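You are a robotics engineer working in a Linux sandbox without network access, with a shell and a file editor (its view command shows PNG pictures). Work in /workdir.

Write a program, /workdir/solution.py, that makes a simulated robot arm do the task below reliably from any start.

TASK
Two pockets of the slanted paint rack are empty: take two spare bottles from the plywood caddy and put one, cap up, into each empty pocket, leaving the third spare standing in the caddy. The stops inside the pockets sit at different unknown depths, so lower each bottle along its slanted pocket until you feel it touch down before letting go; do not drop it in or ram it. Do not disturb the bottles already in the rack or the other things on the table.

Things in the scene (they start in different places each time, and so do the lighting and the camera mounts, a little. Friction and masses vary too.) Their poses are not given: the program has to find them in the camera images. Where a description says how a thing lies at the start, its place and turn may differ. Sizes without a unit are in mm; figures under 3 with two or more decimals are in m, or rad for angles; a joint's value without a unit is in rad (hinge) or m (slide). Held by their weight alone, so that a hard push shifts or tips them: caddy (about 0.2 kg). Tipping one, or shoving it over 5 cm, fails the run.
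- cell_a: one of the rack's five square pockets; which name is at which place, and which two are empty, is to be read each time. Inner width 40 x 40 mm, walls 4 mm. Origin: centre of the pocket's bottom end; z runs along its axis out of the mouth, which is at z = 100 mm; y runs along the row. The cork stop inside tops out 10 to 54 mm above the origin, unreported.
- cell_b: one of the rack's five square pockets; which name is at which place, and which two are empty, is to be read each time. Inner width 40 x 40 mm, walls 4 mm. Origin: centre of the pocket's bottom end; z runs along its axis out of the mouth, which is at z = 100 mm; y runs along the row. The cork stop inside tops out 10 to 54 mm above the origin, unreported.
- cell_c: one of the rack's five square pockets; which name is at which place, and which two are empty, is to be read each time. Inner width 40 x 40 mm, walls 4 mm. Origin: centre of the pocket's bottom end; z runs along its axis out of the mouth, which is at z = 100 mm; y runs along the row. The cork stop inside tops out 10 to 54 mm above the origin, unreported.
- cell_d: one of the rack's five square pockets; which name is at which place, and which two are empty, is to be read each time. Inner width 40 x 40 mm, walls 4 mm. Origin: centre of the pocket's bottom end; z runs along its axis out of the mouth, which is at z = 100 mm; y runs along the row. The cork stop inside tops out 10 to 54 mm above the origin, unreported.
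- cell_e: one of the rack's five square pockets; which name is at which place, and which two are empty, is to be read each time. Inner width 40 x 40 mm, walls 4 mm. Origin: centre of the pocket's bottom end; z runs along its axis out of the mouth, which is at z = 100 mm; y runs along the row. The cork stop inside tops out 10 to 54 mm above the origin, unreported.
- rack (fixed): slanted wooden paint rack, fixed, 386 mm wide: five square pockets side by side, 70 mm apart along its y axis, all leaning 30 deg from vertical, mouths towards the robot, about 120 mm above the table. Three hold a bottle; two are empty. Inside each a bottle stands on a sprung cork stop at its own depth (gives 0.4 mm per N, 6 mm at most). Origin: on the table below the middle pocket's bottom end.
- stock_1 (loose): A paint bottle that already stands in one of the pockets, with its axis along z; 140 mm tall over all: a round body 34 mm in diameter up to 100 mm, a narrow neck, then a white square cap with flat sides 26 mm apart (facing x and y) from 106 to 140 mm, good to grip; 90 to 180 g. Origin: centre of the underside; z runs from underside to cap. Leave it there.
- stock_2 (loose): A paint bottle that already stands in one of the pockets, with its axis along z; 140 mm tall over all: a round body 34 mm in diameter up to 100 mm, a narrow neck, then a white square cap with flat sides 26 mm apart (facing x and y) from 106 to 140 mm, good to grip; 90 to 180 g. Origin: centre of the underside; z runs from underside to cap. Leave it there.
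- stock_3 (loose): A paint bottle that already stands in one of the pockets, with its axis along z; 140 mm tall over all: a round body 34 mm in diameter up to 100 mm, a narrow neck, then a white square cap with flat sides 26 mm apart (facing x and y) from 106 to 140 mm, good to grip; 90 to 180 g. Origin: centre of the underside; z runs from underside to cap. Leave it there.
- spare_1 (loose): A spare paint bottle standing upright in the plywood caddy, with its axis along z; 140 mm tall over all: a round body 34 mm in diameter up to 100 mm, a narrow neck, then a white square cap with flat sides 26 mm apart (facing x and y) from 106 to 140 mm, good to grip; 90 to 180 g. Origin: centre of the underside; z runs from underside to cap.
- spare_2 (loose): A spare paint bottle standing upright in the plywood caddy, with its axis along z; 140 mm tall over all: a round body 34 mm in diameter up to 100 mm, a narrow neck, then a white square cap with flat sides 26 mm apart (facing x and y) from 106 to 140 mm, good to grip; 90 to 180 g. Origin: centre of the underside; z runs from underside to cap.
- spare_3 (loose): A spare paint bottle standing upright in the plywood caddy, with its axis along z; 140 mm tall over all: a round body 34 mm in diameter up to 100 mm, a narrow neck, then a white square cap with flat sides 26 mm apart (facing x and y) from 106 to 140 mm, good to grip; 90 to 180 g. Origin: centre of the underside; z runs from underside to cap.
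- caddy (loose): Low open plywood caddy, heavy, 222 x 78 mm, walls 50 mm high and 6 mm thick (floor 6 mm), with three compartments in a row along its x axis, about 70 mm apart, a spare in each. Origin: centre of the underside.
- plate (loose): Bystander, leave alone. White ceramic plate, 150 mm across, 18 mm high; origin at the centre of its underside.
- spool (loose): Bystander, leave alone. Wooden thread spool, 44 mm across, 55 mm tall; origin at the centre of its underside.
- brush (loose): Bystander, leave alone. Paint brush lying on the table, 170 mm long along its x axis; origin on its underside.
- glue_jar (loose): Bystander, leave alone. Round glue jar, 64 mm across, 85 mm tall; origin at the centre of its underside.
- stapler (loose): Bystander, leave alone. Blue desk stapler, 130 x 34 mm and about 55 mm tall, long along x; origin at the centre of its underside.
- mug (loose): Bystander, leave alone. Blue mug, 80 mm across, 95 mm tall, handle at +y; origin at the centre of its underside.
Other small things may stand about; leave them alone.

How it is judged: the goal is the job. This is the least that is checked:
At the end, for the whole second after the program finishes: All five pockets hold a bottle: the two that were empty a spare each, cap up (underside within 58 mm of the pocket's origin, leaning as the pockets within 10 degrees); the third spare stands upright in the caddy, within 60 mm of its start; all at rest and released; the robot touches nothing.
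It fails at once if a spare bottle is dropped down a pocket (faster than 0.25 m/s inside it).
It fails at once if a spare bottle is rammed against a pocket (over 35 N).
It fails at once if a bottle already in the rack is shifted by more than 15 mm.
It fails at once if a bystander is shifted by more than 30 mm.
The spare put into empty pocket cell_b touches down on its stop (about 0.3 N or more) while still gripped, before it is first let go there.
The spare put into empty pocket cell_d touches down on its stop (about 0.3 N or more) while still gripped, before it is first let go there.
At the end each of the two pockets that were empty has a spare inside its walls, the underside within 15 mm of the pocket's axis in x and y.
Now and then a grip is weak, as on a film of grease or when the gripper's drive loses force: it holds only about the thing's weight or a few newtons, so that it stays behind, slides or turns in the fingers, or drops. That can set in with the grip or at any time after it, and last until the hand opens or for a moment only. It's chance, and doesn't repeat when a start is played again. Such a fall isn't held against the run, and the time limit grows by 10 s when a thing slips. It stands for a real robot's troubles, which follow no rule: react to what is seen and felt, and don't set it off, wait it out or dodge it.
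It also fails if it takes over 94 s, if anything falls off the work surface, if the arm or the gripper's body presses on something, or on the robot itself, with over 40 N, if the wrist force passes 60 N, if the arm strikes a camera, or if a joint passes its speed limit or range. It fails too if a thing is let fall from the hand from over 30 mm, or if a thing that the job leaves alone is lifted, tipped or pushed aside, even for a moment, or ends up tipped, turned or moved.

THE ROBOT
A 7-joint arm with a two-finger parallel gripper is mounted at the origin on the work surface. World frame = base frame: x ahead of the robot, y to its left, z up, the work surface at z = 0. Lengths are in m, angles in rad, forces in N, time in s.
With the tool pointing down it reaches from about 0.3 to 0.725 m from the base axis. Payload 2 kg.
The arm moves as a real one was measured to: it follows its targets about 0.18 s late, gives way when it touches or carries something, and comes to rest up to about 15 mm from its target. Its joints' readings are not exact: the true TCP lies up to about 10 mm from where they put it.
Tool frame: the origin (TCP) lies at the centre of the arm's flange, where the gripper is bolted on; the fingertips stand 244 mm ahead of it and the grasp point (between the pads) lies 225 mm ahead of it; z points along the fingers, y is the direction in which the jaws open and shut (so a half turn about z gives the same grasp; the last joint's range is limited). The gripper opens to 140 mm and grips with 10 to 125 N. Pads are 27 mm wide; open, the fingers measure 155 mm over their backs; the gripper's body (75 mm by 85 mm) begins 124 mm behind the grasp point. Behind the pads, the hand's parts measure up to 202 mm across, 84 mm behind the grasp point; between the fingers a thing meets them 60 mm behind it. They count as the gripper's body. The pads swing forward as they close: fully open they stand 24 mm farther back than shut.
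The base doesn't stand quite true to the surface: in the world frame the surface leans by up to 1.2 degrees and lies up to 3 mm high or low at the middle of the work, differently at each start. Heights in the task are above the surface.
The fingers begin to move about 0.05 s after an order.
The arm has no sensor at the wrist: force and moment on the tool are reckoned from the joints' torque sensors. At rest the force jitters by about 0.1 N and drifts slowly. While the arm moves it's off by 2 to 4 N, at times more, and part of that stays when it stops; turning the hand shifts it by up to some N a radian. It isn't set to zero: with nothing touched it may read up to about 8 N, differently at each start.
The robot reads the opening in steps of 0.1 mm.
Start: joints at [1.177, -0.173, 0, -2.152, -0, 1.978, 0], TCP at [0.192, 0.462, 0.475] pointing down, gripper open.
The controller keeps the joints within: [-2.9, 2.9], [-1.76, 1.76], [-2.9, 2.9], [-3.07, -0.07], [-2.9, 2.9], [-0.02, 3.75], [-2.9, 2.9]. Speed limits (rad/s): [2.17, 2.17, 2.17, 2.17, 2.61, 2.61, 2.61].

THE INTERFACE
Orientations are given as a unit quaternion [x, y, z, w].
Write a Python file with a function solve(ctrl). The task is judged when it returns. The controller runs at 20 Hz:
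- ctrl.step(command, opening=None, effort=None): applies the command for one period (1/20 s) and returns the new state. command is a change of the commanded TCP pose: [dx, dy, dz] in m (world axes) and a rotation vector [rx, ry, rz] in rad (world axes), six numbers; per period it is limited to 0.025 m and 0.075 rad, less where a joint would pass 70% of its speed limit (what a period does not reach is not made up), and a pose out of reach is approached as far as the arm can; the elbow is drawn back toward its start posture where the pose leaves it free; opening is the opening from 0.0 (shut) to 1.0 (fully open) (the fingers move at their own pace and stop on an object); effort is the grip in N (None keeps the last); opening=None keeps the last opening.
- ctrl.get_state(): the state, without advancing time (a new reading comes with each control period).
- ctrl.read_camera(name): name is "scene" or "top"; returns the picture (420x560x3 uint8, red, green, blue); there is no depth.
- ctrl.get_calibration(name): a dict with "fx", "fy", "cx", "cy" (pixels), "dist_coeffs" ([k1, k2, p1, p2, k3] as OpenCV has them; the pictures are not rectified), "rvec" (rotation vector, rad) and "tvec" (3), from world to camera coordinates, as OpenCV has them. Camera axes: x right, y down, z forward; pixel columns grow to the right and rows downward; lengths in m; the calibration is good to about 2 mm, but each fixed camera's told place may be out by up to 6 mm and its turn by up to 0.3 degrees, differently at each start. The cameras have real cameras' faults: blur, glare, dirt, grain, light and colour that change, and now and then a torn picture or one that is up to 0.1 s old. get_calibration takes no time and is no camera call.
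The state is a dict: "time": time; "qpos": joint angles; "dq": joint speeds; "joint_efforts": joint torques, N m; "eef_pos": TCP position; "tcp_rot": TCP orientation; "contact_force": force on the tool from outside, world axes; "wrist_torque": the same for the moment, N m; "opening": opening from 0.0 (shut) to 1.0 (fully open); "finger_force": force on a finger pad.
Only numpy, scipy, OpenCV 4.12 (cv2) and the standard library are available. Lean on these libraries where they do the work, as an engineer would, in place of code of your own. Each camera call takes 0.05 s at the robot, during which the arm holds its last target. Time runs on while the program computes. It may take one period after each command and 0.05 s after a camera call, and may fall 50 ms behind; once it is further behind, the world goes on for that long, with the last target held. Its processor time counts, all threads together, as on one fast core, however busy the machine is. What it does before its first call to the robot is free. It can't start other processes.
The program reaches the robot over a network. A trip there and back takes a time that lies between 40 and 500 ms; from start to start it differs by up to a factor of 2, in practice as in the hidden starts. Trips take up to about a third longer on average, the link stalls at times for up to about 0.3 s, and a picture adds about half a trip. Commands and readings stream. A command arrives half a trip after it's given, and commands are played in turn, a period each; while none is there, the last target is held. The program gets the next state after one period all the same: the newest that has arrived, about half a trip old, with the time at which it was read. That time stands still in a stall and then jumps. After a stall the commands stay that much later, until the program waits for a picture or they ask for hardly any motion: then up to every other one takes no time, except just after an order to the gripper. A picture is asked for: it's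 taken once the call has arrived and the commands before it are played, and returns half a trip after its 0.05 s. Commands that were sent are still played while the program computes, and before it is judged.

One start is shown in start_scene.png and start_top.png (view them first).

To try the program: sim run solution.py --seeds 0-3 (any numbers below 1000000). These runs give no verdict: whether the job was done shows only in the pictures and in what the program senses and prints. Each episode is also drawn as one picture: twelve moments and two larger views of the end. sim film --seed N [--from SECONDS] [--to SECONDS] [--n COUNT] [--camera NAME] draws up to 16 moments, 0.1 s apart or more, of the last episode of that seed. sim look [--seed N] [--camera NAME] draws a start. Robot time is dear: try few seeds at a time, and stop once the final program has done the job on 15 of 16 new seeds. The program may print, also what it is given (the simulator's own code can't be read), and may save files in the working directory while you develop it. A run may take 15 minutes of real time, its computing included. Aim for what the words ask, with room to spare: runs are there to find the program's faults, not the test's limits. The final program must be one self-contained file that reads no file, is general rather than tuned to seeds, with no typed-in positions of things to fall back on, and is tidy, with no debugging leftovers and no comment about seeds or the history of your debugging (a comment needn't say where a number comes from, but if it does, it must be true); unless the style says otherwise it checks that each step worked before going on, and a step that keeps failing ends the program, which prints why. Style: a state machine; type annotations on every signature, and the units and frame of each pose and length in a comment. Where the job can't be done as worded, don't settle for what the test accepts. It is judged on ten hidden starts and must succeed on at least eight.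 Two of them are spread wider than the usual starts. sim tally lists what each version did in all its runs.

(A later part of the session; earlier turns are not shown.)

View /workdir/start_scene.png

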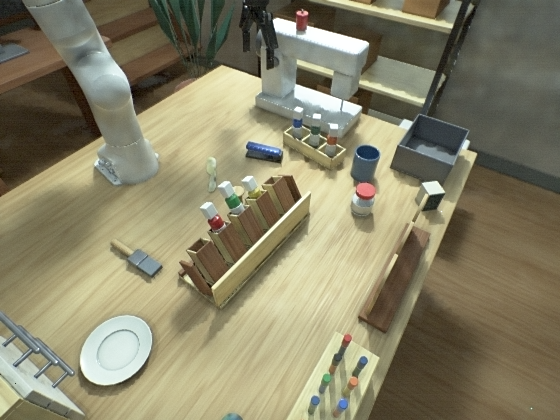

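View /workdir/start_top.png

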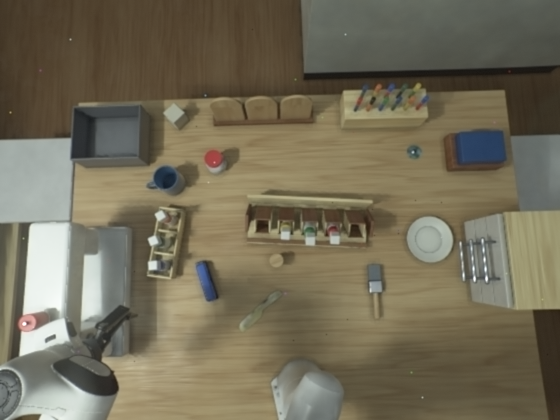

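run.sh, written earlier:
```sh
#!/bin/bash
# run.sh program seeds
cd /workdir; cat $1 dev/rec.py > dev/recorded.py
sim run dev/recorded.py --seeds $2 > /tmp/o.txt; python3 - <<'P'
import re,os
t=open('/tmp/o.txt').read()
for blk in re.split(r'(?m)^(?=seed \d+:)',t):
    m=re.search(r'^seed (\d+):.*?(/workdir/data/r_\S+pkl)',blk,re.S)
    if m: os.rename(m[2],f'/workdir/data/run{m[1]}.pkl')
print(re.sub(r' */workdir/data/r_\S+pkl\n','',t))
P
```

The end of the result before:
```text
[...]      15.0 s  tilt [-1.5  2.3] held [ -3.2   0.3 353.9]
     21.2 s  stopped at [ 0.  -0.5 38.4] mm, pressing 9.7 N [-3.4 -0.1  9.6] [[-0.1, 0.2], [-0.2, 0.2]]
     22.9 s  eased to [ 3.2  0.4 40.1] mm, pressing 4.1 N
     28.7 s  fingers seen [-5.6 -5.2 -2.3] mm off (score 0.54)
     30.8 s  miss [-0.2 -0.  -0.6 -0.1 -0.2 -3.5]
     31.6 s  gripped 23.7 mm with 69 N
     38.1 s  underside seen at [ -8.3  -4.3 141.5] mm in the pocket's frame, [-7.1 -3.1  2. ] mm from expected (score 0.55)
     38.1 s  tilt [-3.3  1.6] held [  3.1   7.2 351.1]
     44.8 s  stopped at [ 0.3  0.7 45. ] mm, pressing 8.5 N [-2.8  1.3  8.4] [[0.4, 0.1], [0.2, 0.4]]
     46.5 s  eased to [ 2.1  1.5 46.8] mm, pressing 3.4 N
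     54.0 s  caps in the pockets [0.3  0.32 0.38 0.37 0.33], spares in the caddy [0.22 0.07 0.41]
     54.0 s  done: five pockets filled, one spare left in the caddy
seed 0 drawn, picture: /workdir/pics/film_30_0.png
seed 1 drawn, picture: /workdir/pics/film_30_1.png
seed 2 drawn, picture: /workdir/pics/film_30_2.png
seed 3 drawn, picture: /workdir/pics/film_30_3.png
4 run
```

```bash
cd /workdir; python3 dev/show.py 1 43 54; cat > dev/off3.py <<'E'
import sys,pickle,time,numpy as np,cv2
sys.path.insert(0,'/workdir');import solution as S
np.set_printoptions(suppress=True);rows=[]
for s in sys.argv[1:]:
    d=pickle.load(open(f'/workdir/data/{s}.pkl','rb'));P=d['pics'];C={n:S.Camera(n,d['cal'][n]) for n in d['cal']}
    V=[S.View(C[p[0]],p[3]) for p in P[:2]];rack=S.find_rack(V).frame;cad=S.find_caddy(V,rack).frame
    for Q in(P[:2],P[-2:]):
        V=[S.View(C[p[0]],p[3]) for p in Q];o=[]
        for x in S.COMPARTMENTS:
            b=S.find_spare(V,cad,x);o.append([b.score]+[v.match(S.place(b.frame,v.wire(S.spare_wire,b.frame))).mean() for v in V]+[V[0].stripes(b.frame,S.UPPER_STRIPES,np.zeros((1,3)))[0]])
        print(s,np.round(o,2).tolist())
    rows.append(np.hstack([cv2.resize(p[3][90:380,130:440,::-1],None,fx=1.5,fy=1.5) for p in P[-2:]]))
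cv2.imwrite('/tmp/b.png',np.vstack([np.hstack(rows[i:i+2]) for i in range(0,len(rows)-1,2)]))
E
python3 dev/off3.py run0 run1 run2 run3
```

View /tmp/a.png

View /tmp/b.png

```text
run0 [[0.39, 0.27, 0.31, 1.0], [0.36, 0.21, 0.25, 1.0], [0.41, 0.32, 0.29, 1.0]]
run0 [[-0.02, 0.01, 0.15, -1.0], [-0.01, 0.03, -0.0, -0.74], [0.42, 0.35, 0.27, 1.0]]
run1 [[0.41, 0.31, 0.31, 1.0], [0.35, 0.23, 0.26, 1.0], [0.3, 0.2, 0.21, 1.0]]
run1 [[0.07, 0.01, 0.21, -0.4], [0.05, -0.01, 0.09, -0.54], [0.3, 0.2, 0.21, 1.0]]
run2 [[0.44, 0.3, 0.35, 1.0], [0.42, 0.29, 0.35, 1.0], [0.39, 0.29, 0.29, 1.0]]
run2 [[0.06, 0.01, 0.27, -0.74], [-0.02, 0.04, 0.11, -1.0], [0.39, 0.28, 0.29, 1.0]]
run3 [[0.45, 0.36, 0.34, 1.0], [0.41, 0.27, 0.32, 1.0], [0.4, 0.37, 0.23, 1.0]]
run3 [[0.19, 0.06, 0.25, 0.36], [0.07, 0.08, 0.04, -0.06], [0.41, 0.36, 0.24, 1.0]]
```

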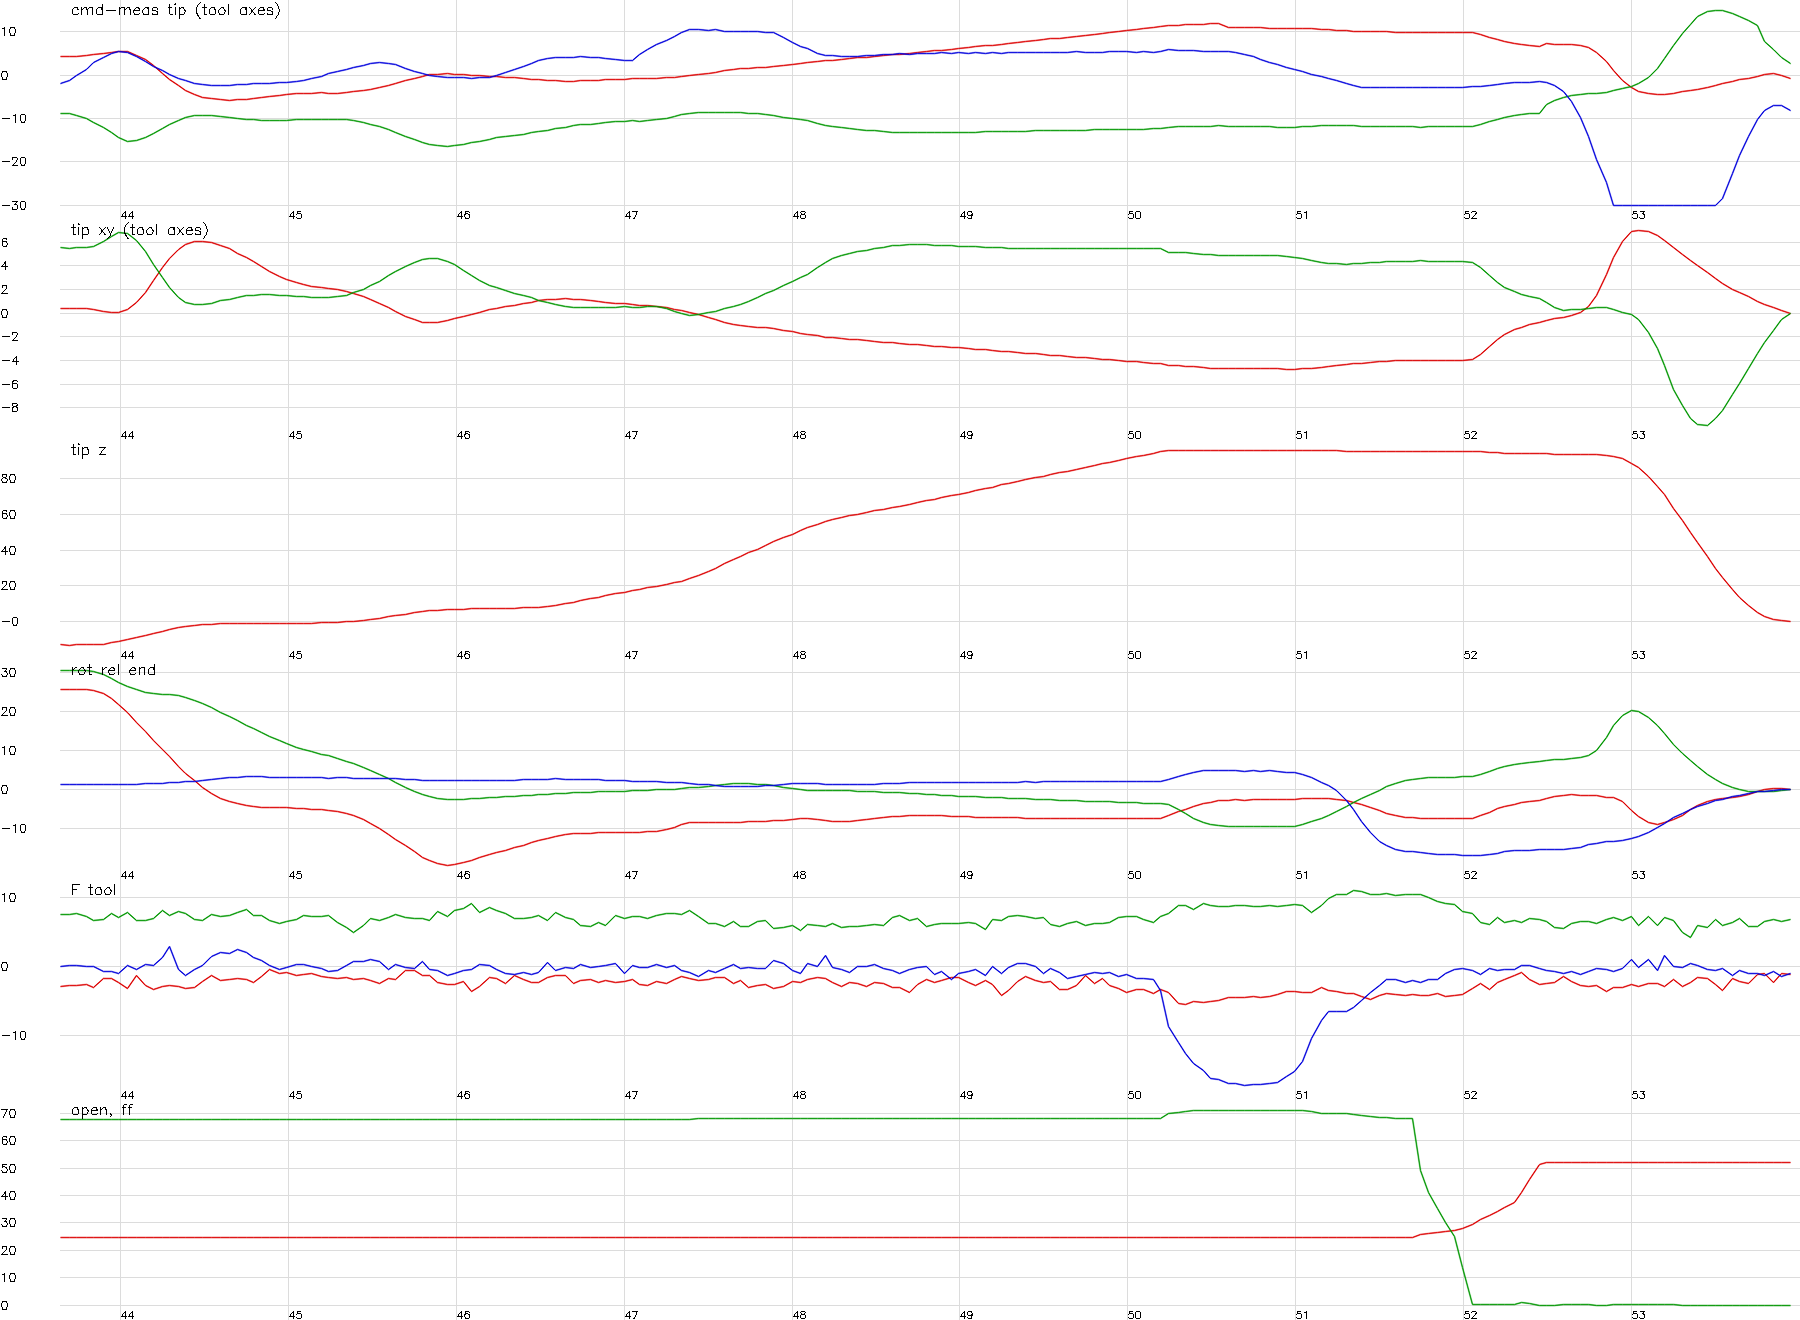

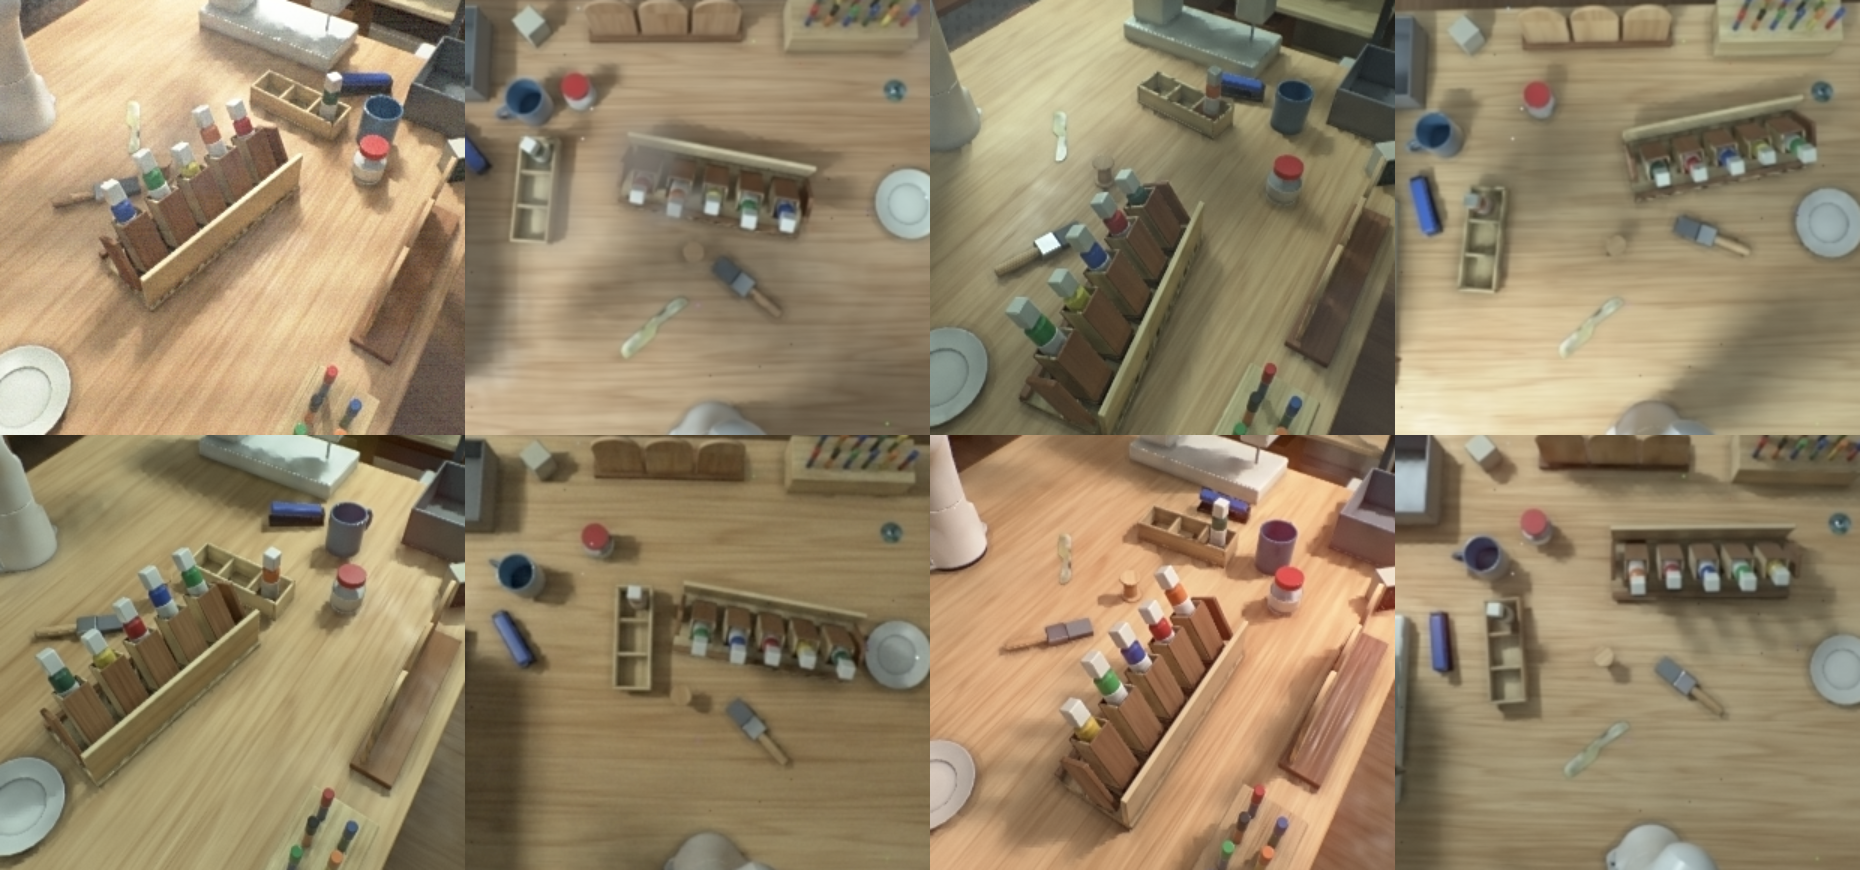

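```bash
cd /workdir; cat > dev/depth.py <<'E'
import sys,pickle,time,numpy as np,cv2
sys.path.insert(0,'/workdir');import solution as S
np.set_printoptions(suppress=True);rows=[]
for s in sys.argv[1:]:
    d=pickle.load(open(f'/workdir/data/run{s}.pkl','rb'));P=d['pics'];C={n:S.Camera(n,d['cal'][n]) for n in d['cal']}
    V=[S.View(C[p[0]],p[3]) for p in P[:2]];rack=S.find_rack(V).frame;o=[];W=[S.View(C[p[0]],p[3]) for p in P[-2:]]
    for i,p in enumerate(S.POCKETS):
        F=rack@p;r=[]
        for X in(V,W):
            b=S.search(X,S.cap_wire,[F],S.grid(S.around(.006,.002),S.around(.006,.002),np.arange(0,.065,.002))@F.rot.T)[0];b=S.refine(X,S.cap_wire,b.frame,[.001]*3+[0,0,0]);r.append((F.inverse().apply(b.frame.pos)*1e3).round(1) if b.score>.15 else None)
        o.append(f'new{r[1]}' if r[0] is None else f'moved {np.linalg.norm(r[1]-r[0]):.1f}')
    print(s,o)
E
python3 dev/depth.py 0 1 2 3; python3 dev/show.py 1 39 45; sim film --seed 1 --from 46 --to 53 --n 6 --camera scene
```

View /tmp/b.png

```text
0 ['moved 33.2', 'moved 0.2', 'moved 0.4', 'new[-5.2 -3.5 49.5]', 'moved 0.2']
1 ['moved 0.1', 'moved 0.2', 'new[-3.6  0.6 29.7]', 'moved 0.2', 'new[-3.8  4.8 13. ]']
2 ['new[-2.4 -1.  29. ]', 'moved 1.3', 'moved 0.0', 'moved 33.7', 'moved 0.3']
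3 ['moved 0.2', 'moved 0.6', 'moved 49.8', 'moved 0.1', 'new[-6.7 -1.2 46.7]']
picture: /workdir/pics/part_2_1.png
```

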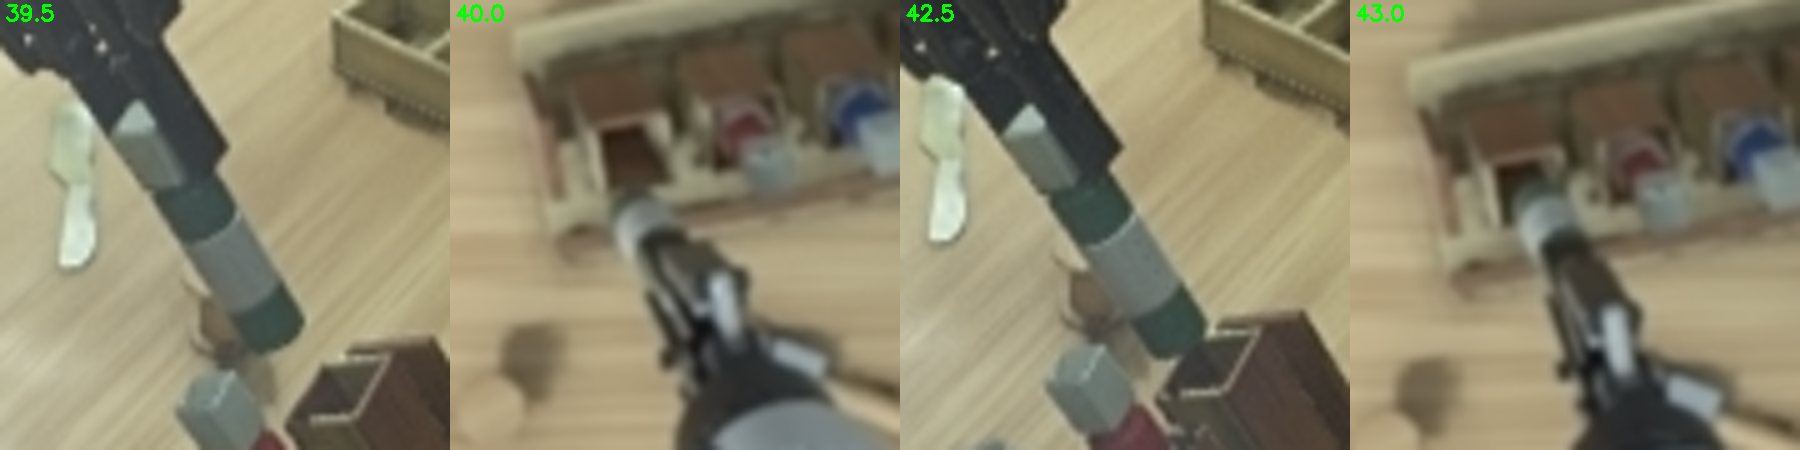

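```bash
cd /workdir; cat > dev/touch.py <<'E'
import sys,pickle,numpy as np
from scipy.spatial.transform import Rotation
np.set_printoptions(suppress=True,linewidth=200)
s=sys.argv[1];t0,t1=map(float,sys.argv[2:4]);L=[l[3] for l in pickle.load(open(f'/workdir/data/run{s}.pkl','rb'))['log'] if t0<l[3]['time']<t1]
R0=Rotation.from_quat(L[0]['tcp_rot']);f=lambda x:x['eef_pos']+Rotation.from_quat(x['tcp_rot']).apply([0,0,.353])
for x in L[::2]: print(round(x['time'],2),(R0.inv().apply(f(x)-f(L[0]))*1e3).round(1),R0.inv().apply(x['contact_force']-L[0]['contact_force']).round(1),R0.inv().apply(x['wrist_torque']-L[0]['wrist_torque']).round(2),round(x['opening']*140,1),round(x['finger_force'],1),x['qpos'].round(2))
E
python3 dev/touch.py 1 49.6 52.2; echo;python3 dev/touch.py 1 22.8 24
```

View /workdir/pics/part_2_1.png

```text
49.64 [0. 0. 0.] [0. 0. 0.] [0. 0. 0.] 24.7 68.0 [ 0.21 -0.31 -0.28 -2.76  0.35  2.99  0.99]
49.75 [-0.1 -0.   2.1] [ 1.9 -0.3  0.6] [ 0.02 -0.02 -0.06] 24.7 68.0 [ 0.22 -0.31 -0.29 -2.76  0.36  2.99  0.98]
49.85 [-0.2 -0.   4.1] [ 1.5 -0.   0.7] [ 0.01 -0.07 -0.04] 24.7 68.0 [ 0.23 -0.3  -0.29 -2.76  0.37  3.    0.97]
49.94 [-0.4 -0.   5.9] [0.1 0.9 0.3] [-0.02 -0.11  0.06] 24.7 68.0 [ 0.24 -0.29 -0.3  -2.76  0.38  3.    0.97]
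50.05 [-0.5 -0.   8. ] [0.  1.  0.1] [-0.03 -0.12  0.07] 24.7 68.1 [ 0.25 -0.28 -0.31 -2.75  0.38  3.01  0.96]
50.15 [-0.6 -0.1 10. ] [-0.7  0.1 -0.1] [-0.01 -0.15  0.02] 24.7 68.1 [ 0.26 -0.28 -0.31 -2.75  0.39  3.01  0.95]
50.24 [-0.8 -0.4 11.4] [-0.4  1.5 -7. ] [-0.86 -0.23 -0.01] 24.7 69.8 [ 0.27 -0.27 -0.32 -2.75  0.4   3.02  0.95]
50.34 [-1.  -0.6 11.6] [ -2.2   2.6 -10.9] [-1.16 -0.4   0.05] 24.7 70.6 [ 0.28 -0.27 -0.33 -2.75  0.41  3.02  0.94]
50.45 [-1.2 -0.8 11.7] [ -2.    3.1 -13.4] [-1.4  -0.42  0.03] 24.7 71.0 [ 0.28 -0.27 -0.34 -2.75  0.42  3.02  0.93]
50.54 [-1.3 -0.9 11.8] [ -1.7   2.6 -14.6] [-1.44 -0.4  -0.03] 24.7 71.0 [ 0.29 -0.27 -0.34 -2.75  0.42  3.02  0.93]
50.64 [-1.3 -0.9 11.8] [ -1.2   2.7 -15.2] [-1.5  -0.39 -0.05] 24.7 71.1 [ 0.29 -0.27 -0.34 -2.75  0.43  3.02  0.92]
50.75 [-1.3 -0.9 11.8] [ -1.1   2.5 -15.4] [-1.51 -0.37 -0.06] 24.7 71.1 [ 0.29 -0.27 -0.34 -2.75  0.43  3.02  0.92]
50.84 [-1.4 -0.9 11.8] [ -1.1   2.7 -15.3] [-1.52 -0.38 -0.05] 24.7 71.1 [ 0.29 -0.27 -0.34 -2.75  0.43  3.02  0.92]
50.94 [-1.4 -1.  11.8] [ -0.4   2.8 -14.2] [-1.63 -0.03 -0.07] 24.7 71.2 [ 0.29 -0.27 -0.34 -2.75  0.43  3.02  0.92]
51.04 [-1.3 -1.2 11.7] [ -0.5   2.7 -12. ] [-1.71 -0.03 -0.07] 24.7 71.2 [ 0.29 -0.27 -0.34 -2.75  0.43  3.02  0.92]
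51.15 [-1.2 -1.5 11.4] [ 0.2  2.6 -6.1] [-1.23 -0.02  0.  ] 24.7 70.1 [ 0.28 -0.27 -0.33 -2.75  0.43  3.02  0.92]
51.24 [-0.9 -1.6 11.3] [-0.3  4.3 -4.8] [-1.48 -0.2   0.09] 24.7 69.9 [ 0.27 -0.27 -0.32 -2.75  0.43  3.02  0.92]
51.34 [-0.6 -1.6 11.3] [-0.6  4.9 -4.2] [-1.51 -0.3   0.13] 24.7 69.7 [ 0.26 -0.27 -0.31 -2.75  0.42  3.02  0.92]
51.44 [-0.4 -1.4 11.1] [-1.6  4.2 -2. ] [-1.24 -0.39  0.13] 24.7 69.0 [ 0.25 -0.27 -0.3  -2.75  0.42  3.02  0.92]
51.54 [-0.2 -1.3 11. ] [-0.6  4.4 -0.1] [-1.04 -0.4   0.16] 24.7 68.4 [ 0.24 -0.27 -0.29 -2.75  0.41  3.02  0.93]
51.65 [-0.  -1.2 11. ] [-0.9  4.2 -0.5] [-1.   -0.39  0.14] 24.7 68.3 [ 0.24 -0.27 -0.28 -2.75  0.41  3.02  0.93]
51.74 [-0.  -1.1 11. ] [-0.9  4.2 -0.5] [-1.   -0.39  0.13] 25.7 49.3 [ 0.23 -0.27 -0.28 -2.75  0.41  3.02  0.93]
51.84 [-0.  -1.1 11. ] [-0.6  3.2 -0. ] [-0.82 -0.32  0.1 ] 26.5 35.4 [ 0.23 -0.27 -0.28 -2.75  0.41  3.02  0.94]
51.94 [-0.  -1.1 11. ] [-1.   2.7  1.3] [-0.57 -0.29  0.12] 27.2 25.1 [ 0.23 -0.27 -0.28 -2.75  0.41  3.02  0.94]
52.05 [ 0.1 -1.2 11. ] [0.1 1.5 1.2] [-0.02  0.06  0.13] 29.5 0.4 [ 0.23 -0.27 -0.28 -2.75  0.4   3.02  0.94]
52.15 [ 1.2 -2.4 10.5] [-0.1 -0.2  1.4] [0.14 0.15 0.03] 32.7 0.3 [ 0.23 -0.27 -0.28 -2.75  0.4   3.02  0.94]

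22.84 [0. 0. 0.] [0. 0. 0.] [0. 0. 0.] 24.8 67.8 [-0.23 -0.11 -0.16 -2.42  0.42  2.61 -2.48]
22.94 [ 0.1 -0.1  2. ] [ 1.2 -0.1 -0.3] [-0.01  0.06 -0.03] 24.8 67.8 [-0.23 -0.11 -0.16 -2.42  0.43  2.61 -2.48]
23.05 [0.1 0.1 4. ] [ 2.1 -1.7 -0.8] [ 0.01  0.13 -0.17] 24.8 67.8 [-0.23 -0.1  -0.15 -2.42  0.43  2.62 -2.48]
23.14 [0.  0.4 5.6] [ 0.4 -1.3 -2.2] [ 0.22  0.12 -0.06] 24.8 68.0 [-0.23 -0.1  -0.15 -2.42  0.44  2.62 -2.49]
23.24 [-0.1  0.6  6.4] [ 1.  -1.7 -3.2] [ 0.57  0.31 -0.04] 24.8 67.8 [-0.23 -0.1  -0.15 -2.42  0.44  2.62 -2.49]
23.34 [0.  0.7 6.5] [ 0.9 -2.4 -4.2] [ 0.69  0.31 -0.05] 24.8 67.7 [-0.24 -0.1  -0.15 -2.42  0.44  2.62 -2.49]
23.44 [0.1 0.7 6.9] [ 0.9 -2.  -4.5] [ 0.72  0.24 -0.01] 24.8 67.7 [-0.24 -0.1  -0.14 -2.42  0.45  2.62 -2.5 ]
23.55 [0.2 0.8 7.4] [ 1.8 -2.7 -6.1] [ 0.9   0.33 -0.07] 24.8 67.8 [-0.24 -0.09 -0.14 -2.42  0.45  2.62 -2.5 ]
23.65 [0.3 0.9 7.9] [ 1.8 -3.2 -7.5] [ 1.08  0.4  -0.04] 24.8 67.8 [-0.25 -0.09 -0.14 -2.42  0.45  2.62 -2.5 ]
23.74 [0.3 0.9 8.2] [ 1.6 -3.6 -8.1] [ 1.19  0.43 -0.06] 24.8 67.8 [-0.25 -0.09 -0.13 -2.42  0.45  2.62 -2.5 ]
23.84 [0.3 1.  8.3] [ 1.4 -3.6 -8. ] [ 1.27  0.49 -0.03] 24.8 67.7 [-0.25 -0.09 -0.13 -2.42  0.45  2.62 -2.5 ]
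23.94 [0.3 1.  8.3] [ 1.7 -3.5 -7.8] [ 1.31  0.51 -0.03] 24.8 67.7 [-0.26 -0.09 -0.13 -2.42  0.45  2.62 -2.5 ]
```

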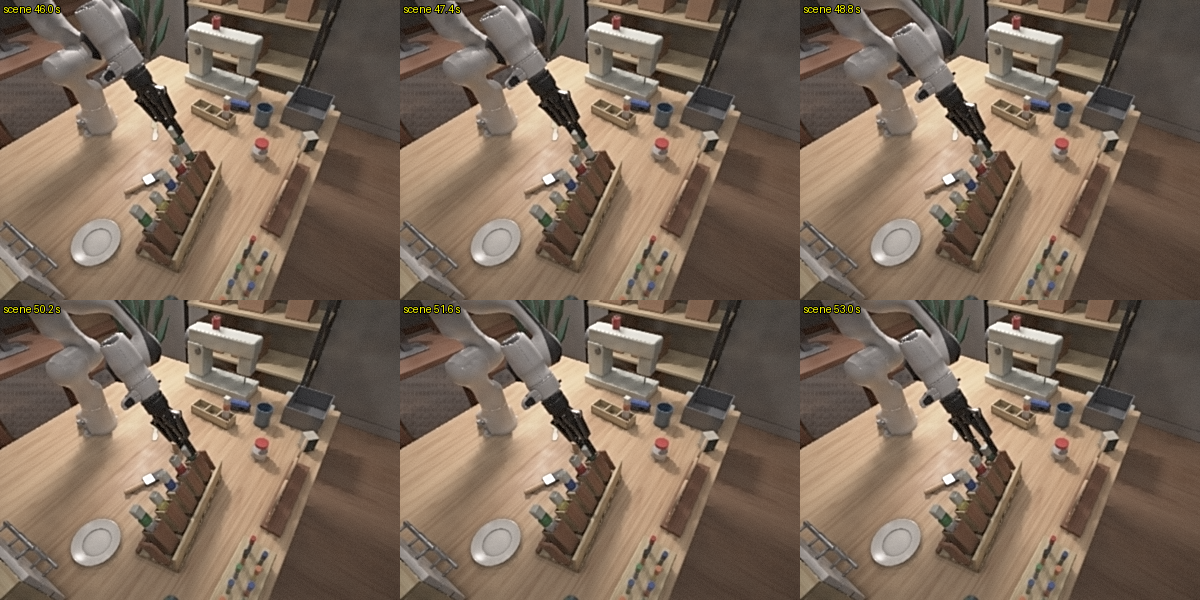

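```bash
cd /workdir; cat > /tmp/e.py <<'E'
from ed import *
rep('''        arm.move_fingers(0.024, 0.08)
        arm.order_fingers(0.0, GRIP_FORCE)
        arm.hold(0.35)
''','''        arm.close_fingers(2 * CAP_HALF)
''')
rep('''            self.hold(PERIOD)


# ---''','''            self.hold(PERIOD)

    def close_fingers(self, width: float) -> None:
        """Close gently on a thing of a width (m), and wait until the fingers have stopped."""
        self.move_fingers(width, 0.08)
        self.order_fingers(0.0, GRIP_FORCE)
        gaps = deque([np.inf] * 4, 4)
        for _ in range(30):
            self.hold(PERIOD)
            if not self.stale:
                gaps.append(self.gap)
            if np.ptp(gaps) < 0.0003 and (self.state["finger_force"] > 1.0 or self.gap < width):
                break


# ---''')
rep("else 0.020), 0.4","else 0.017), 0.6")
rep('''    return with_stripes(views[:1], spare, UPPER_STRIPES)
''','''    side_on = views[0].match(place(spare.frame, views[0].wire(spare_wire, spare.frame))).mean()
    return with_stripes(views[:1], Sighting(spare.frame, side_on), UPPER_STRIPES)
''')
rep("SPARE_SEEN = 0.23","SPARE_SEEN = 0.20")
save()
E
PYTHONPATH=dev python3 /tmp/e.py; dev/run.sh solution.py 4-11 | grep -v -e miss -e fingers\ seen -e drawn
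```

```text
seed 4: ran (57.07 s, 2.88 s of it while the program computed)
  peaks (forces smoothed over 0.04 s; joint_speed as a share of its limit): {'wrist_N': 6.89, 'joint_speed': 0.46}
  printed:
      2.1 s  rack at [ 0.604 -0.176  0.005] (score 0.28), caddy at [0.453 0.203 0.005] (score 0.26)
      2.2 s  caps in the pockets [0.27 0.29 0.04 0.04 0.36], spares in the caddy [0.39 0.41 0.33]
      8.9 s  gripped 23.7 mm with 69 N
     15.2 s  underside seen at [ -8.3  -2.4 147.4] mm in the pocket's frame, [-6.6  1.4  8.2] mm from expected (score 0.43)
     15.2 s  tilt [0.1 3.4] held [ -1.4   6.7 344.9]
     23.0 s  stopped at [ 1.6  0.9 30.7] mm, pressing 5.6 N [2.4 0.4 5.6] [[0.8, 0.2], [0.8, 0.1]]
     24.5 s  eased to [ 2.2  0.3 30.4] mm, pressing 4.2 N
     33.8 s  gripped 23.7 mm with 68 N
     40.0 s  underside seen at [ -4.9   0.8 150.5] mm in the pocket's frame, [-7.3  6.7  8.1] mm from expected (score 0.45)
     40.0 s  tilt [-1.8 -2. ] held [  6.5  -7.3 344.8]
     47.8 s  stopped at [-0.2  2.  22.3] mm, pressing 7.6 N [-1.9  2.   7.3] [[1.0, 0.1], [1.1, 0.2], [1.1, 0.2]]
     49.3 s  eased to [ 1.1  2.  23.4] mm, pressing 4.1 N
     55.7 s  caps in the pockets [0.27 0.29 0.3  0.3  0.36], spares in the caddy [-0.09  0.13  0.35]
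     55.7 s  done: five pockets filled, one spare left in the caddy
seed 5: ran (59.15 s, 4.08 s of it while the program computed)
  peaks (forces smoothed over 0.04 s; joint_speed as a share of its limit): {'wrist_N': 8.44, 'joint_speed': 0.42}
  printed:
      2.0 s  rack at [ 0.581 -0.07  -0.005] (score 0.27), caddy at [ 0.474  0.206 -0.004] (score 0.30)
      2.1 s  caps in the pockets [0.28 0.24 0.05 0.35 0.07], spares in the caddy [0.44 0.44 0.51]
      8.0 s  gripped 23.9 mm with 69 N
     14.6 s  underside seen at [-11.9  -0.  142.7] mm in the pocket's frame, [-10.6   1.    3.5] mm from expected (score 0.47)
     14.6 s  tilt [-0.5  0.7] held [ -1.1  10.7 349.7]
     20.8 s  stopped at [ 0.3  1.5 40.7] mm, pressing 9.6 N [-1.5 -1.5  9.2] [[0.1, -1.1], [0.1, -1.3]]
     22.4 s  eased to [ 1.5  1.7 42.5] mm, pressing 4.6 N
     30.6 s  gripped 23.8 mm with 68 N
     36.7 s  underside seen at [-13.1  -2.8 144.1] mm in the pocket's frame, [-12.1  -3.7   4.3] mm from expected (score 0.42)
     36.7 s  tilt [ 0.  -0.1] held [  3.6  12.2 348.9]
     40.0 s  underside seen at [  2.1  -3.8 124.2] mm in the pocket's frame, [ 1.9 -3.7 -1. ] mm from expected (score 0.43)
     40.0 s  tilt [-3.4  2.7] held [  7.3  10.2 349.9]
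     42.5 s  underside seen at [  1.2   1.  124.7] mm in the pocket's frame, [-0.4  2.8  0.5] mm from expected (score 0.46)
     42.5 s  tilt [0.1 1.1] held [  4.6  10.6 349.5]
     48.6 s  stopped at [-1.   0.8 32. ] mm, pressing 7.8 N [-3.   1.4  7.6] [[0.3, -0.3], [0.3, -0.3]]
     50.2 s  eased to [ 0.3  0.6 33.2] mm, pressing 4.4 N
     57.8 s  caps in the pockets [0.28 0.25 0.28 0.36 0.34], spares in the caddy [-0.08 -0.07  0.49]
     57.8 s  done: five pockets filled, one spare left in the caddy
seed 6: ran (59.47 s, 2.9 s of it while the program computed)
  peaks (forces smoothed over 0.04 s; joint_speed as a share of its limit): {'wrist_N': 8.97, 'joint_speed': 0.45}
  printed:
      2.1 s  rack at [ 0.596 -0.182  0.002] (score 0.23), caddy at [0.581 0.229 0.   ] (score 0.29)
      2.2 s  caps in the pockets [ 0.29 -0.01  0.31  0.3   0.02], spares in the caddy [0.45 0.39 0.37]
      9.1 s  gripped 23.9 mm with 70 N
     16.5 s  underside seen at [ -1.   -0.7 148.6] mm in the pocket's frame, [-0.9 -0.6  7.7] mm from expected (score 0.40)
     16.5 s  tilt [0.8 2.2] held [  0.6   1.  345.3]
     25.4 s  stopped at [ 1.7  0.9 17.2] mm, pressing 9.4 N [0.2 0.9 9.3] [[0.7, 0.1], [0.5, 0.1], [0.3, -0.0], [0.4, -0.1]]
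     27.1 s  eased to [ 3.3  0.  17.9] mm, pressing 2.9 N
     35.9 s  gripped 23.9 mm with 69 N
     42.5 s  underside seen at [ -7.5  -4.2 148.4] mm in the pocket's frame, [-6.8 -1.5  9. ] mm from expected (score 0.51)
     42.5 s  tilt [0.5 0.2] held [  1.5   7.  344.1]
     49.0 s  stopped at [ 0.6  0.5 49.7] mm, pressing 7.1 N [-2.5  1.3  7. ] [[-0.2, 0.6], [-0.1, 0.6]]
     50.5 s  eased to [ 3.6  0.4 51. ] mm, pressing 4.7 N
     58.1 s  caps in the pockets [0.29 0.28 0.31 0.29 0.3 ], spares in the caddy [-0.04  0.01  0.37]
     58.1 s  done: five pockets filled, one spare left in the caddy
seed 7: ran (57.52 s, 2.95 s of it while the program computed)
  peaks (forces smoothed over 0.04 s; joint_speed as a share of its limit): {'wrist_N': 13.97, 'joint_speed': 0.49}
  printed:
      2.1 s  rack at [ 0.585 -0.151  0.003] (score 0.29), caddy at [0.427 0.311 0.007] (score 0.35)
      2.2 s  caps in the pockets [0.01 0.36 0.37 0.08 0.37], spares in the caddy [0.4  0.39 0.43]
      8.2 s  gripped 23.9 mm with 69 N
     15.8 s  underside seen at [  3.3   2.5 138.3] mm in the pocket's frame, [-0.6  1.5 -3.9] mm from expected (score 0.56)
     15.8 s  tilt [-0.8  1.1] held [ -1.5   0.6 356.9]
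     21.8 s  stopped at [ 0.2 -0.4 45.8] mm, pressing 7.2 N [-2.6  0.6  7.1] [[0.0, 0.3], [-0.1, 0.2]]
     23.2 s  eased to [ 1.8 -1.1 47.3] mm, pressing 3.5 N
     32.4 s  gripped 23.9 mm with 68 N
     38.9 s  underside seen at [ -5.9   4.5 148.3] mm in the pocket's frame, [-5.4  8.4  9.1] mm from expected (score 0.58)
     38.9 s  tilt [-2.7  1.7] held [  8.2  -5.5 343.8]
     47.5 s  stopped at [ 0.9  2.3 16.9] mm, pressing 11.4 N [-2.   3.4 11.1] [[-1.6, 0.7], [-1.6, 0.7], [-1.6, 0.7], [-1.6, 0.7]]
     49.5 s  eased to [ 1.   1.7 17.9] mm, pressing 4.2 N
     56.2 s  caps in the pockets [0.4  0.36 0.37 0.42 0.37], spares in the caddy [ 0.13 -0.04  0.42]
     56.2 s  done: five pockets filled, one spare left in the caddy
seed 8: ran (61.12 s, 3.85 s of it while the program computed)
  peaks (forces smoothed over 0.04 s; joint_speed as a share of its limit): {'wrist_N': 8.7, 'joint_speed': 0.49}
  printed:
      2.1 s  rack at [ 0.662  0.074 -0.006] (score 0.29), caddy at [ 0.454  0.351 -0.012] (score 0.27)
      2.2 s  caps in the pockets [0.21 0.06 0.03 0.3  0.28], spares in the caddy [0.41 0.37 0.39]
      8.1 s  gripped 23.7 mm with 68 N
     15.0 s  underside seen at [ -9.1  -4.2 140.2] mm in the pocket's frame, [-9.1 -4.  -1.9] mm from expected (score 0.44)
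     15.0 s  tilt [-1.4 -0.5] held [  4.    9.1 355. ]
     24.0 s  stopped at [ 0.9  2.7 13.2] mm, pressing 9.2 N [-2.4  0.1  9.1] [[-0.6, 0.4], [-0.7, 0.3]]
     25.8 s  eased to [ 2.6  1.6 14.8] mm, pressing 3.9 N
     34.5 s  gripped 23.9 mm with 69 N
     40.8 s  underside seen at [-16.2  -0.9 139.9] mm in the pocket's frame, [-14.    0.3   1.1] mm from expected (score 0.43)
     40.8 s  tilt [ 3.2 -4.4] held [ -0.5  14.  352.1]
     43.8 s  underside seen at [  1.5  -9.4 127.3] mm in the pocket's frame, [ 3.6 -8.8  0.1] mm from expected (score 0.47)
     43.8 s  tilt [-2.7 -0.6] held [  8.3  10.4 352.8]
     46.3 s  underside seen at [  0.4   3.  125.6] mm in the pocket's frame, [0.  1.9 1.8] mm from expected (score 0.49)
     46.3 s  tilt [ 0.5 -2.9] held [  6.3  10.4 351.1]
     50.8 s  stopped at [-2.5  0.4 53.6] mm, pressing 8.5 N [-1.2  1.9  8.5] [[-0.8, -0.2], [-0.9, -0.1]]
     52.4 s  eased to [-0.4  0.4 55.1] mm, pressing 3.8 N
     59.8 s  caps in the pockets [0.21 0.28 0.35 0.3  0.25], spares in the caddy [ 0.02 -0.15  0.38]
     59.8 s  done: five pockets filled, one spare left in the caddy
seed 9: ran (68.84 s, 4.09 s of it while the program computed)
  peaks (forces smoothed over 0.04 s; joint_speed as a share of its limit): {'wrist_N': 10.27, 'joint_speed': 0.43}
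  printed:
      2.1 s  rack at [ 0.583 -0.038  0.008] (score 0.29), caddy at [0.381 0.307 0.005] (score 0.26)
      2.3 s  caps in the pockets [0.01 0.24 0.22 0.28 0.06], spares in the caddy [0.42 0.41 0.37]
      8.7 s  gripped 23.2 mm with 69 N
     15.8 s  underside seen at [  2.3  12.2 141.2] mm in the pocket's frame, [ 3.6 12.7  1.5] mm from expected (score 0.48)
     15.8 s  tilt [-0.3  1.1] held [-12.7  -3.5 351.5]
     19.0 s  underside seen at [  1.5  -1.6 125.7] mm in the pocket's frame, [ 1.1 -0.3  0.6] mm from expected (score 0.51)
     19.0 s  tilt [-0.2  1.2] held [-12.4  -4.5 350.9]
     26.3 s  stopped at [-0.5  0.8 17.9] mm, pressing 10.1 N [-3.3  0.1  9.7] [[1.5, -0.8], [1.5, -0.8], [1.5, -0.8], [1.5, -0.8], [1.7, -0.8], [1.9, -0.8]]
     28.3 s  eased to [ 0.3  0.4 20.3] mm, pressing 3.9 N
     36.6 s  gripped 24.4 mm with 67 N
     42.9 s  underside seen at [ -0.7   2.3 148.2] mm in the pocket's frame, [-3.8  4.3  6.2] mm from expected (score 0.47)
     42.9 s  tilt [ 1.9 -0.1] held [ -4.3   3.8 346.8]
     46.1 s  stopped at [ -0.3   0.5 102.8] mm, pressing 5.5 N [-1.1 -0.3  5.5] []
     49.1 s  underside seen at [  4.1  -7.4 121.6] mm in the pocket's frame, [ 0.6 -3.8  0.7] mm from expected (score 0.56)
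     49.1 s  tilt [ 0.5 -0.1] held [ -0.5   3.2 346.3]
     57.6 s  stopped at [-0.7  1.1 17.2] mm, pressing 6.9 N [-1.6  1.   6.9] [[-0.7, 2.5], [-0.7, 2.1], [-0.6, 1.6], [-0.6, 1.2], [-0.4, 0.9], [-0.2, 0.7], [-0.0, 0.7]]
     59.6 s  eased to [ 0.2  0.7 18.1] mm, pressing 2.9 N
     67.5 s  caps in the pockets [0.25 0.24 0.22 0.27 0.28], spares in the caddy [-0.09 -0.07  0.39]
     67.5 s  done: five pockets filled, one spare left in the caddy
seed 10: ran (53.27 s, 2.92 s of it while the program computed)
  peaks (forces smoothed over 0.04 s; joint_speed as a share of its limit): {'wrist_N': 8.83, 'joint_speed': 0.58}
  printed:
      2.1 s  rack at [ 0.581 -0.05   0.003] (score 0.24), caddy at [0.365 0.329 0.004] (score 0.23)
      2.2 s  caps in the pockets [0.01 0.31 0.36 0.29 0.05], spares in the caddy [0.4  0.35 0.31]
      7.8 s  gripped 26.0 mm with 69 N
     15.1 s  underside seen at [ -1.1   7.4 151.7] mm in the pocket's frame, [ 0.6  8.  11.2] mm from expected (score 0.50)
     15.1 s  tilt [-1.1 -1.4] held [  7.9   0.5 341.7]
     21.4 s  stopped at [ 0.3  0.  39. ] mm, pressing 8.3 N [-2.4  0.8  8.2] [[-0.2, 0.2], [-0.2, 0.2]]
     22.7 s  eased to [ 3.5 -0.  40.3] mm, pressing 4.7 N
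     30.8 s  gripped 23.5 mm with 69 N
     37.5 s  underside seen at [ -2.4   0.9 142.8] mm in the pocket's frame, [-4.9  3.7  2.4] mm from expected (score 0.41)
     37.5 s  tilt [-0.  -2.7] held [  3.7  -4.9 350.6]
     44.4 s  stopped at [-0.7 -0.6 28.3] mm, pressing 8.8 N [-1.4 -0.6  9. ] [[0.3, -0.1], [0.3, -0.1], [0.4, -0.0]]
     46.1 s  eased to [ 0.5 -0.4 29.8] mm, pressing 5.2 N
     51.9 s  caps in the pockets [0.31 0.31 0.36 0.29 0.34], spares in the caddy [-0.07  0.1   0.3 ]
     51.9 s  done: five pockets filled, one spare left in the caddy
seed 11: ran (56.38 s, 3.94 s of it while the program computed)
  peaks (forces smoothed over 0.04 s; joint_speed as a share of its limit): {'wrist_N': 8.78, 'joint_speed': 0.54}
  printed:
      2.0 s  rack at [ 0.65  -0.008 -0.005] (score 0.26), caddy at [ 0.472  0.277 -0.015] (score 0.20)
      2.1 s  caps in the pockets [0.03 0.21 0.26 0.29 0.05], spares in the caddy [0.38 0.42 0.49]
      7.9 s  gripped 23.9 mm with 69 N
     14.6 s  underside seen at [-11.5   8.  144.3] mm in the pocket's frame, [-9.6  8.9  5.7] mm from expected (score 0.44)
     14.6 s  tilt [-2.1 -2. ] held [  8.7  -9.8 347.3]
     17.4 s  underside seen at [  2.1  -1.4 125.9] mm in the pocket's frame, [ 2.3 -1.3  0.4] mm from expected (score 0.43)
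     17.4 s  tilt [-1.3 -3.1] held [  7.4  -7.5 346.9]
     23.3 s  stopped at [ 1.7  0.1 22.5] mm, pressing 7.9 N [ 0.3 -1.3  7.8] [[0.3, 0.0], [0.4, 0.0]]
     25.0 s  eased to [ 1.9 -0.1 24.4] mm, pressing 2.7 N
     33.2 s  gripped 23.7 mm with 69 N
     39.5 s  underside seen at [-14.8   2.7 140.9] mm in the pocket's frame, [-12.5   2.8   2.1] mm from expected (score 0.39)
     39.5 s  tilt [ 1.  -3.1] held [  2.8 -12.5 351.1]
     42.3 s  underside seen at [  0.4   1.3 127.1] mm in the pocket's frame, [-0.3  1.2  1.6] mm from expected (score 0.39)
     42.3 s  tilt [-1.1 -1.4] held [  4.  -12.9 349.5]
     47.1 s  stopped at [ 0.3  0.5 50. ] mm, pressing 9.8 N [-3.   0.7  9.8] [[0.2, -0.2], [0.1, -0.2], [-0.0, -0.2]]
     49.2 s  eased to [ 1.5  1.1 52.5] mm, pressing 3.9 N
     55.0 s  caps in the pockets [0.24 0.25 0.29 0.31 0.22], spares in the caddy [ 0.09 -0.11  0.32]
     55.0 s  done: five pockets filled, one spare left in the caddy
8 run
```

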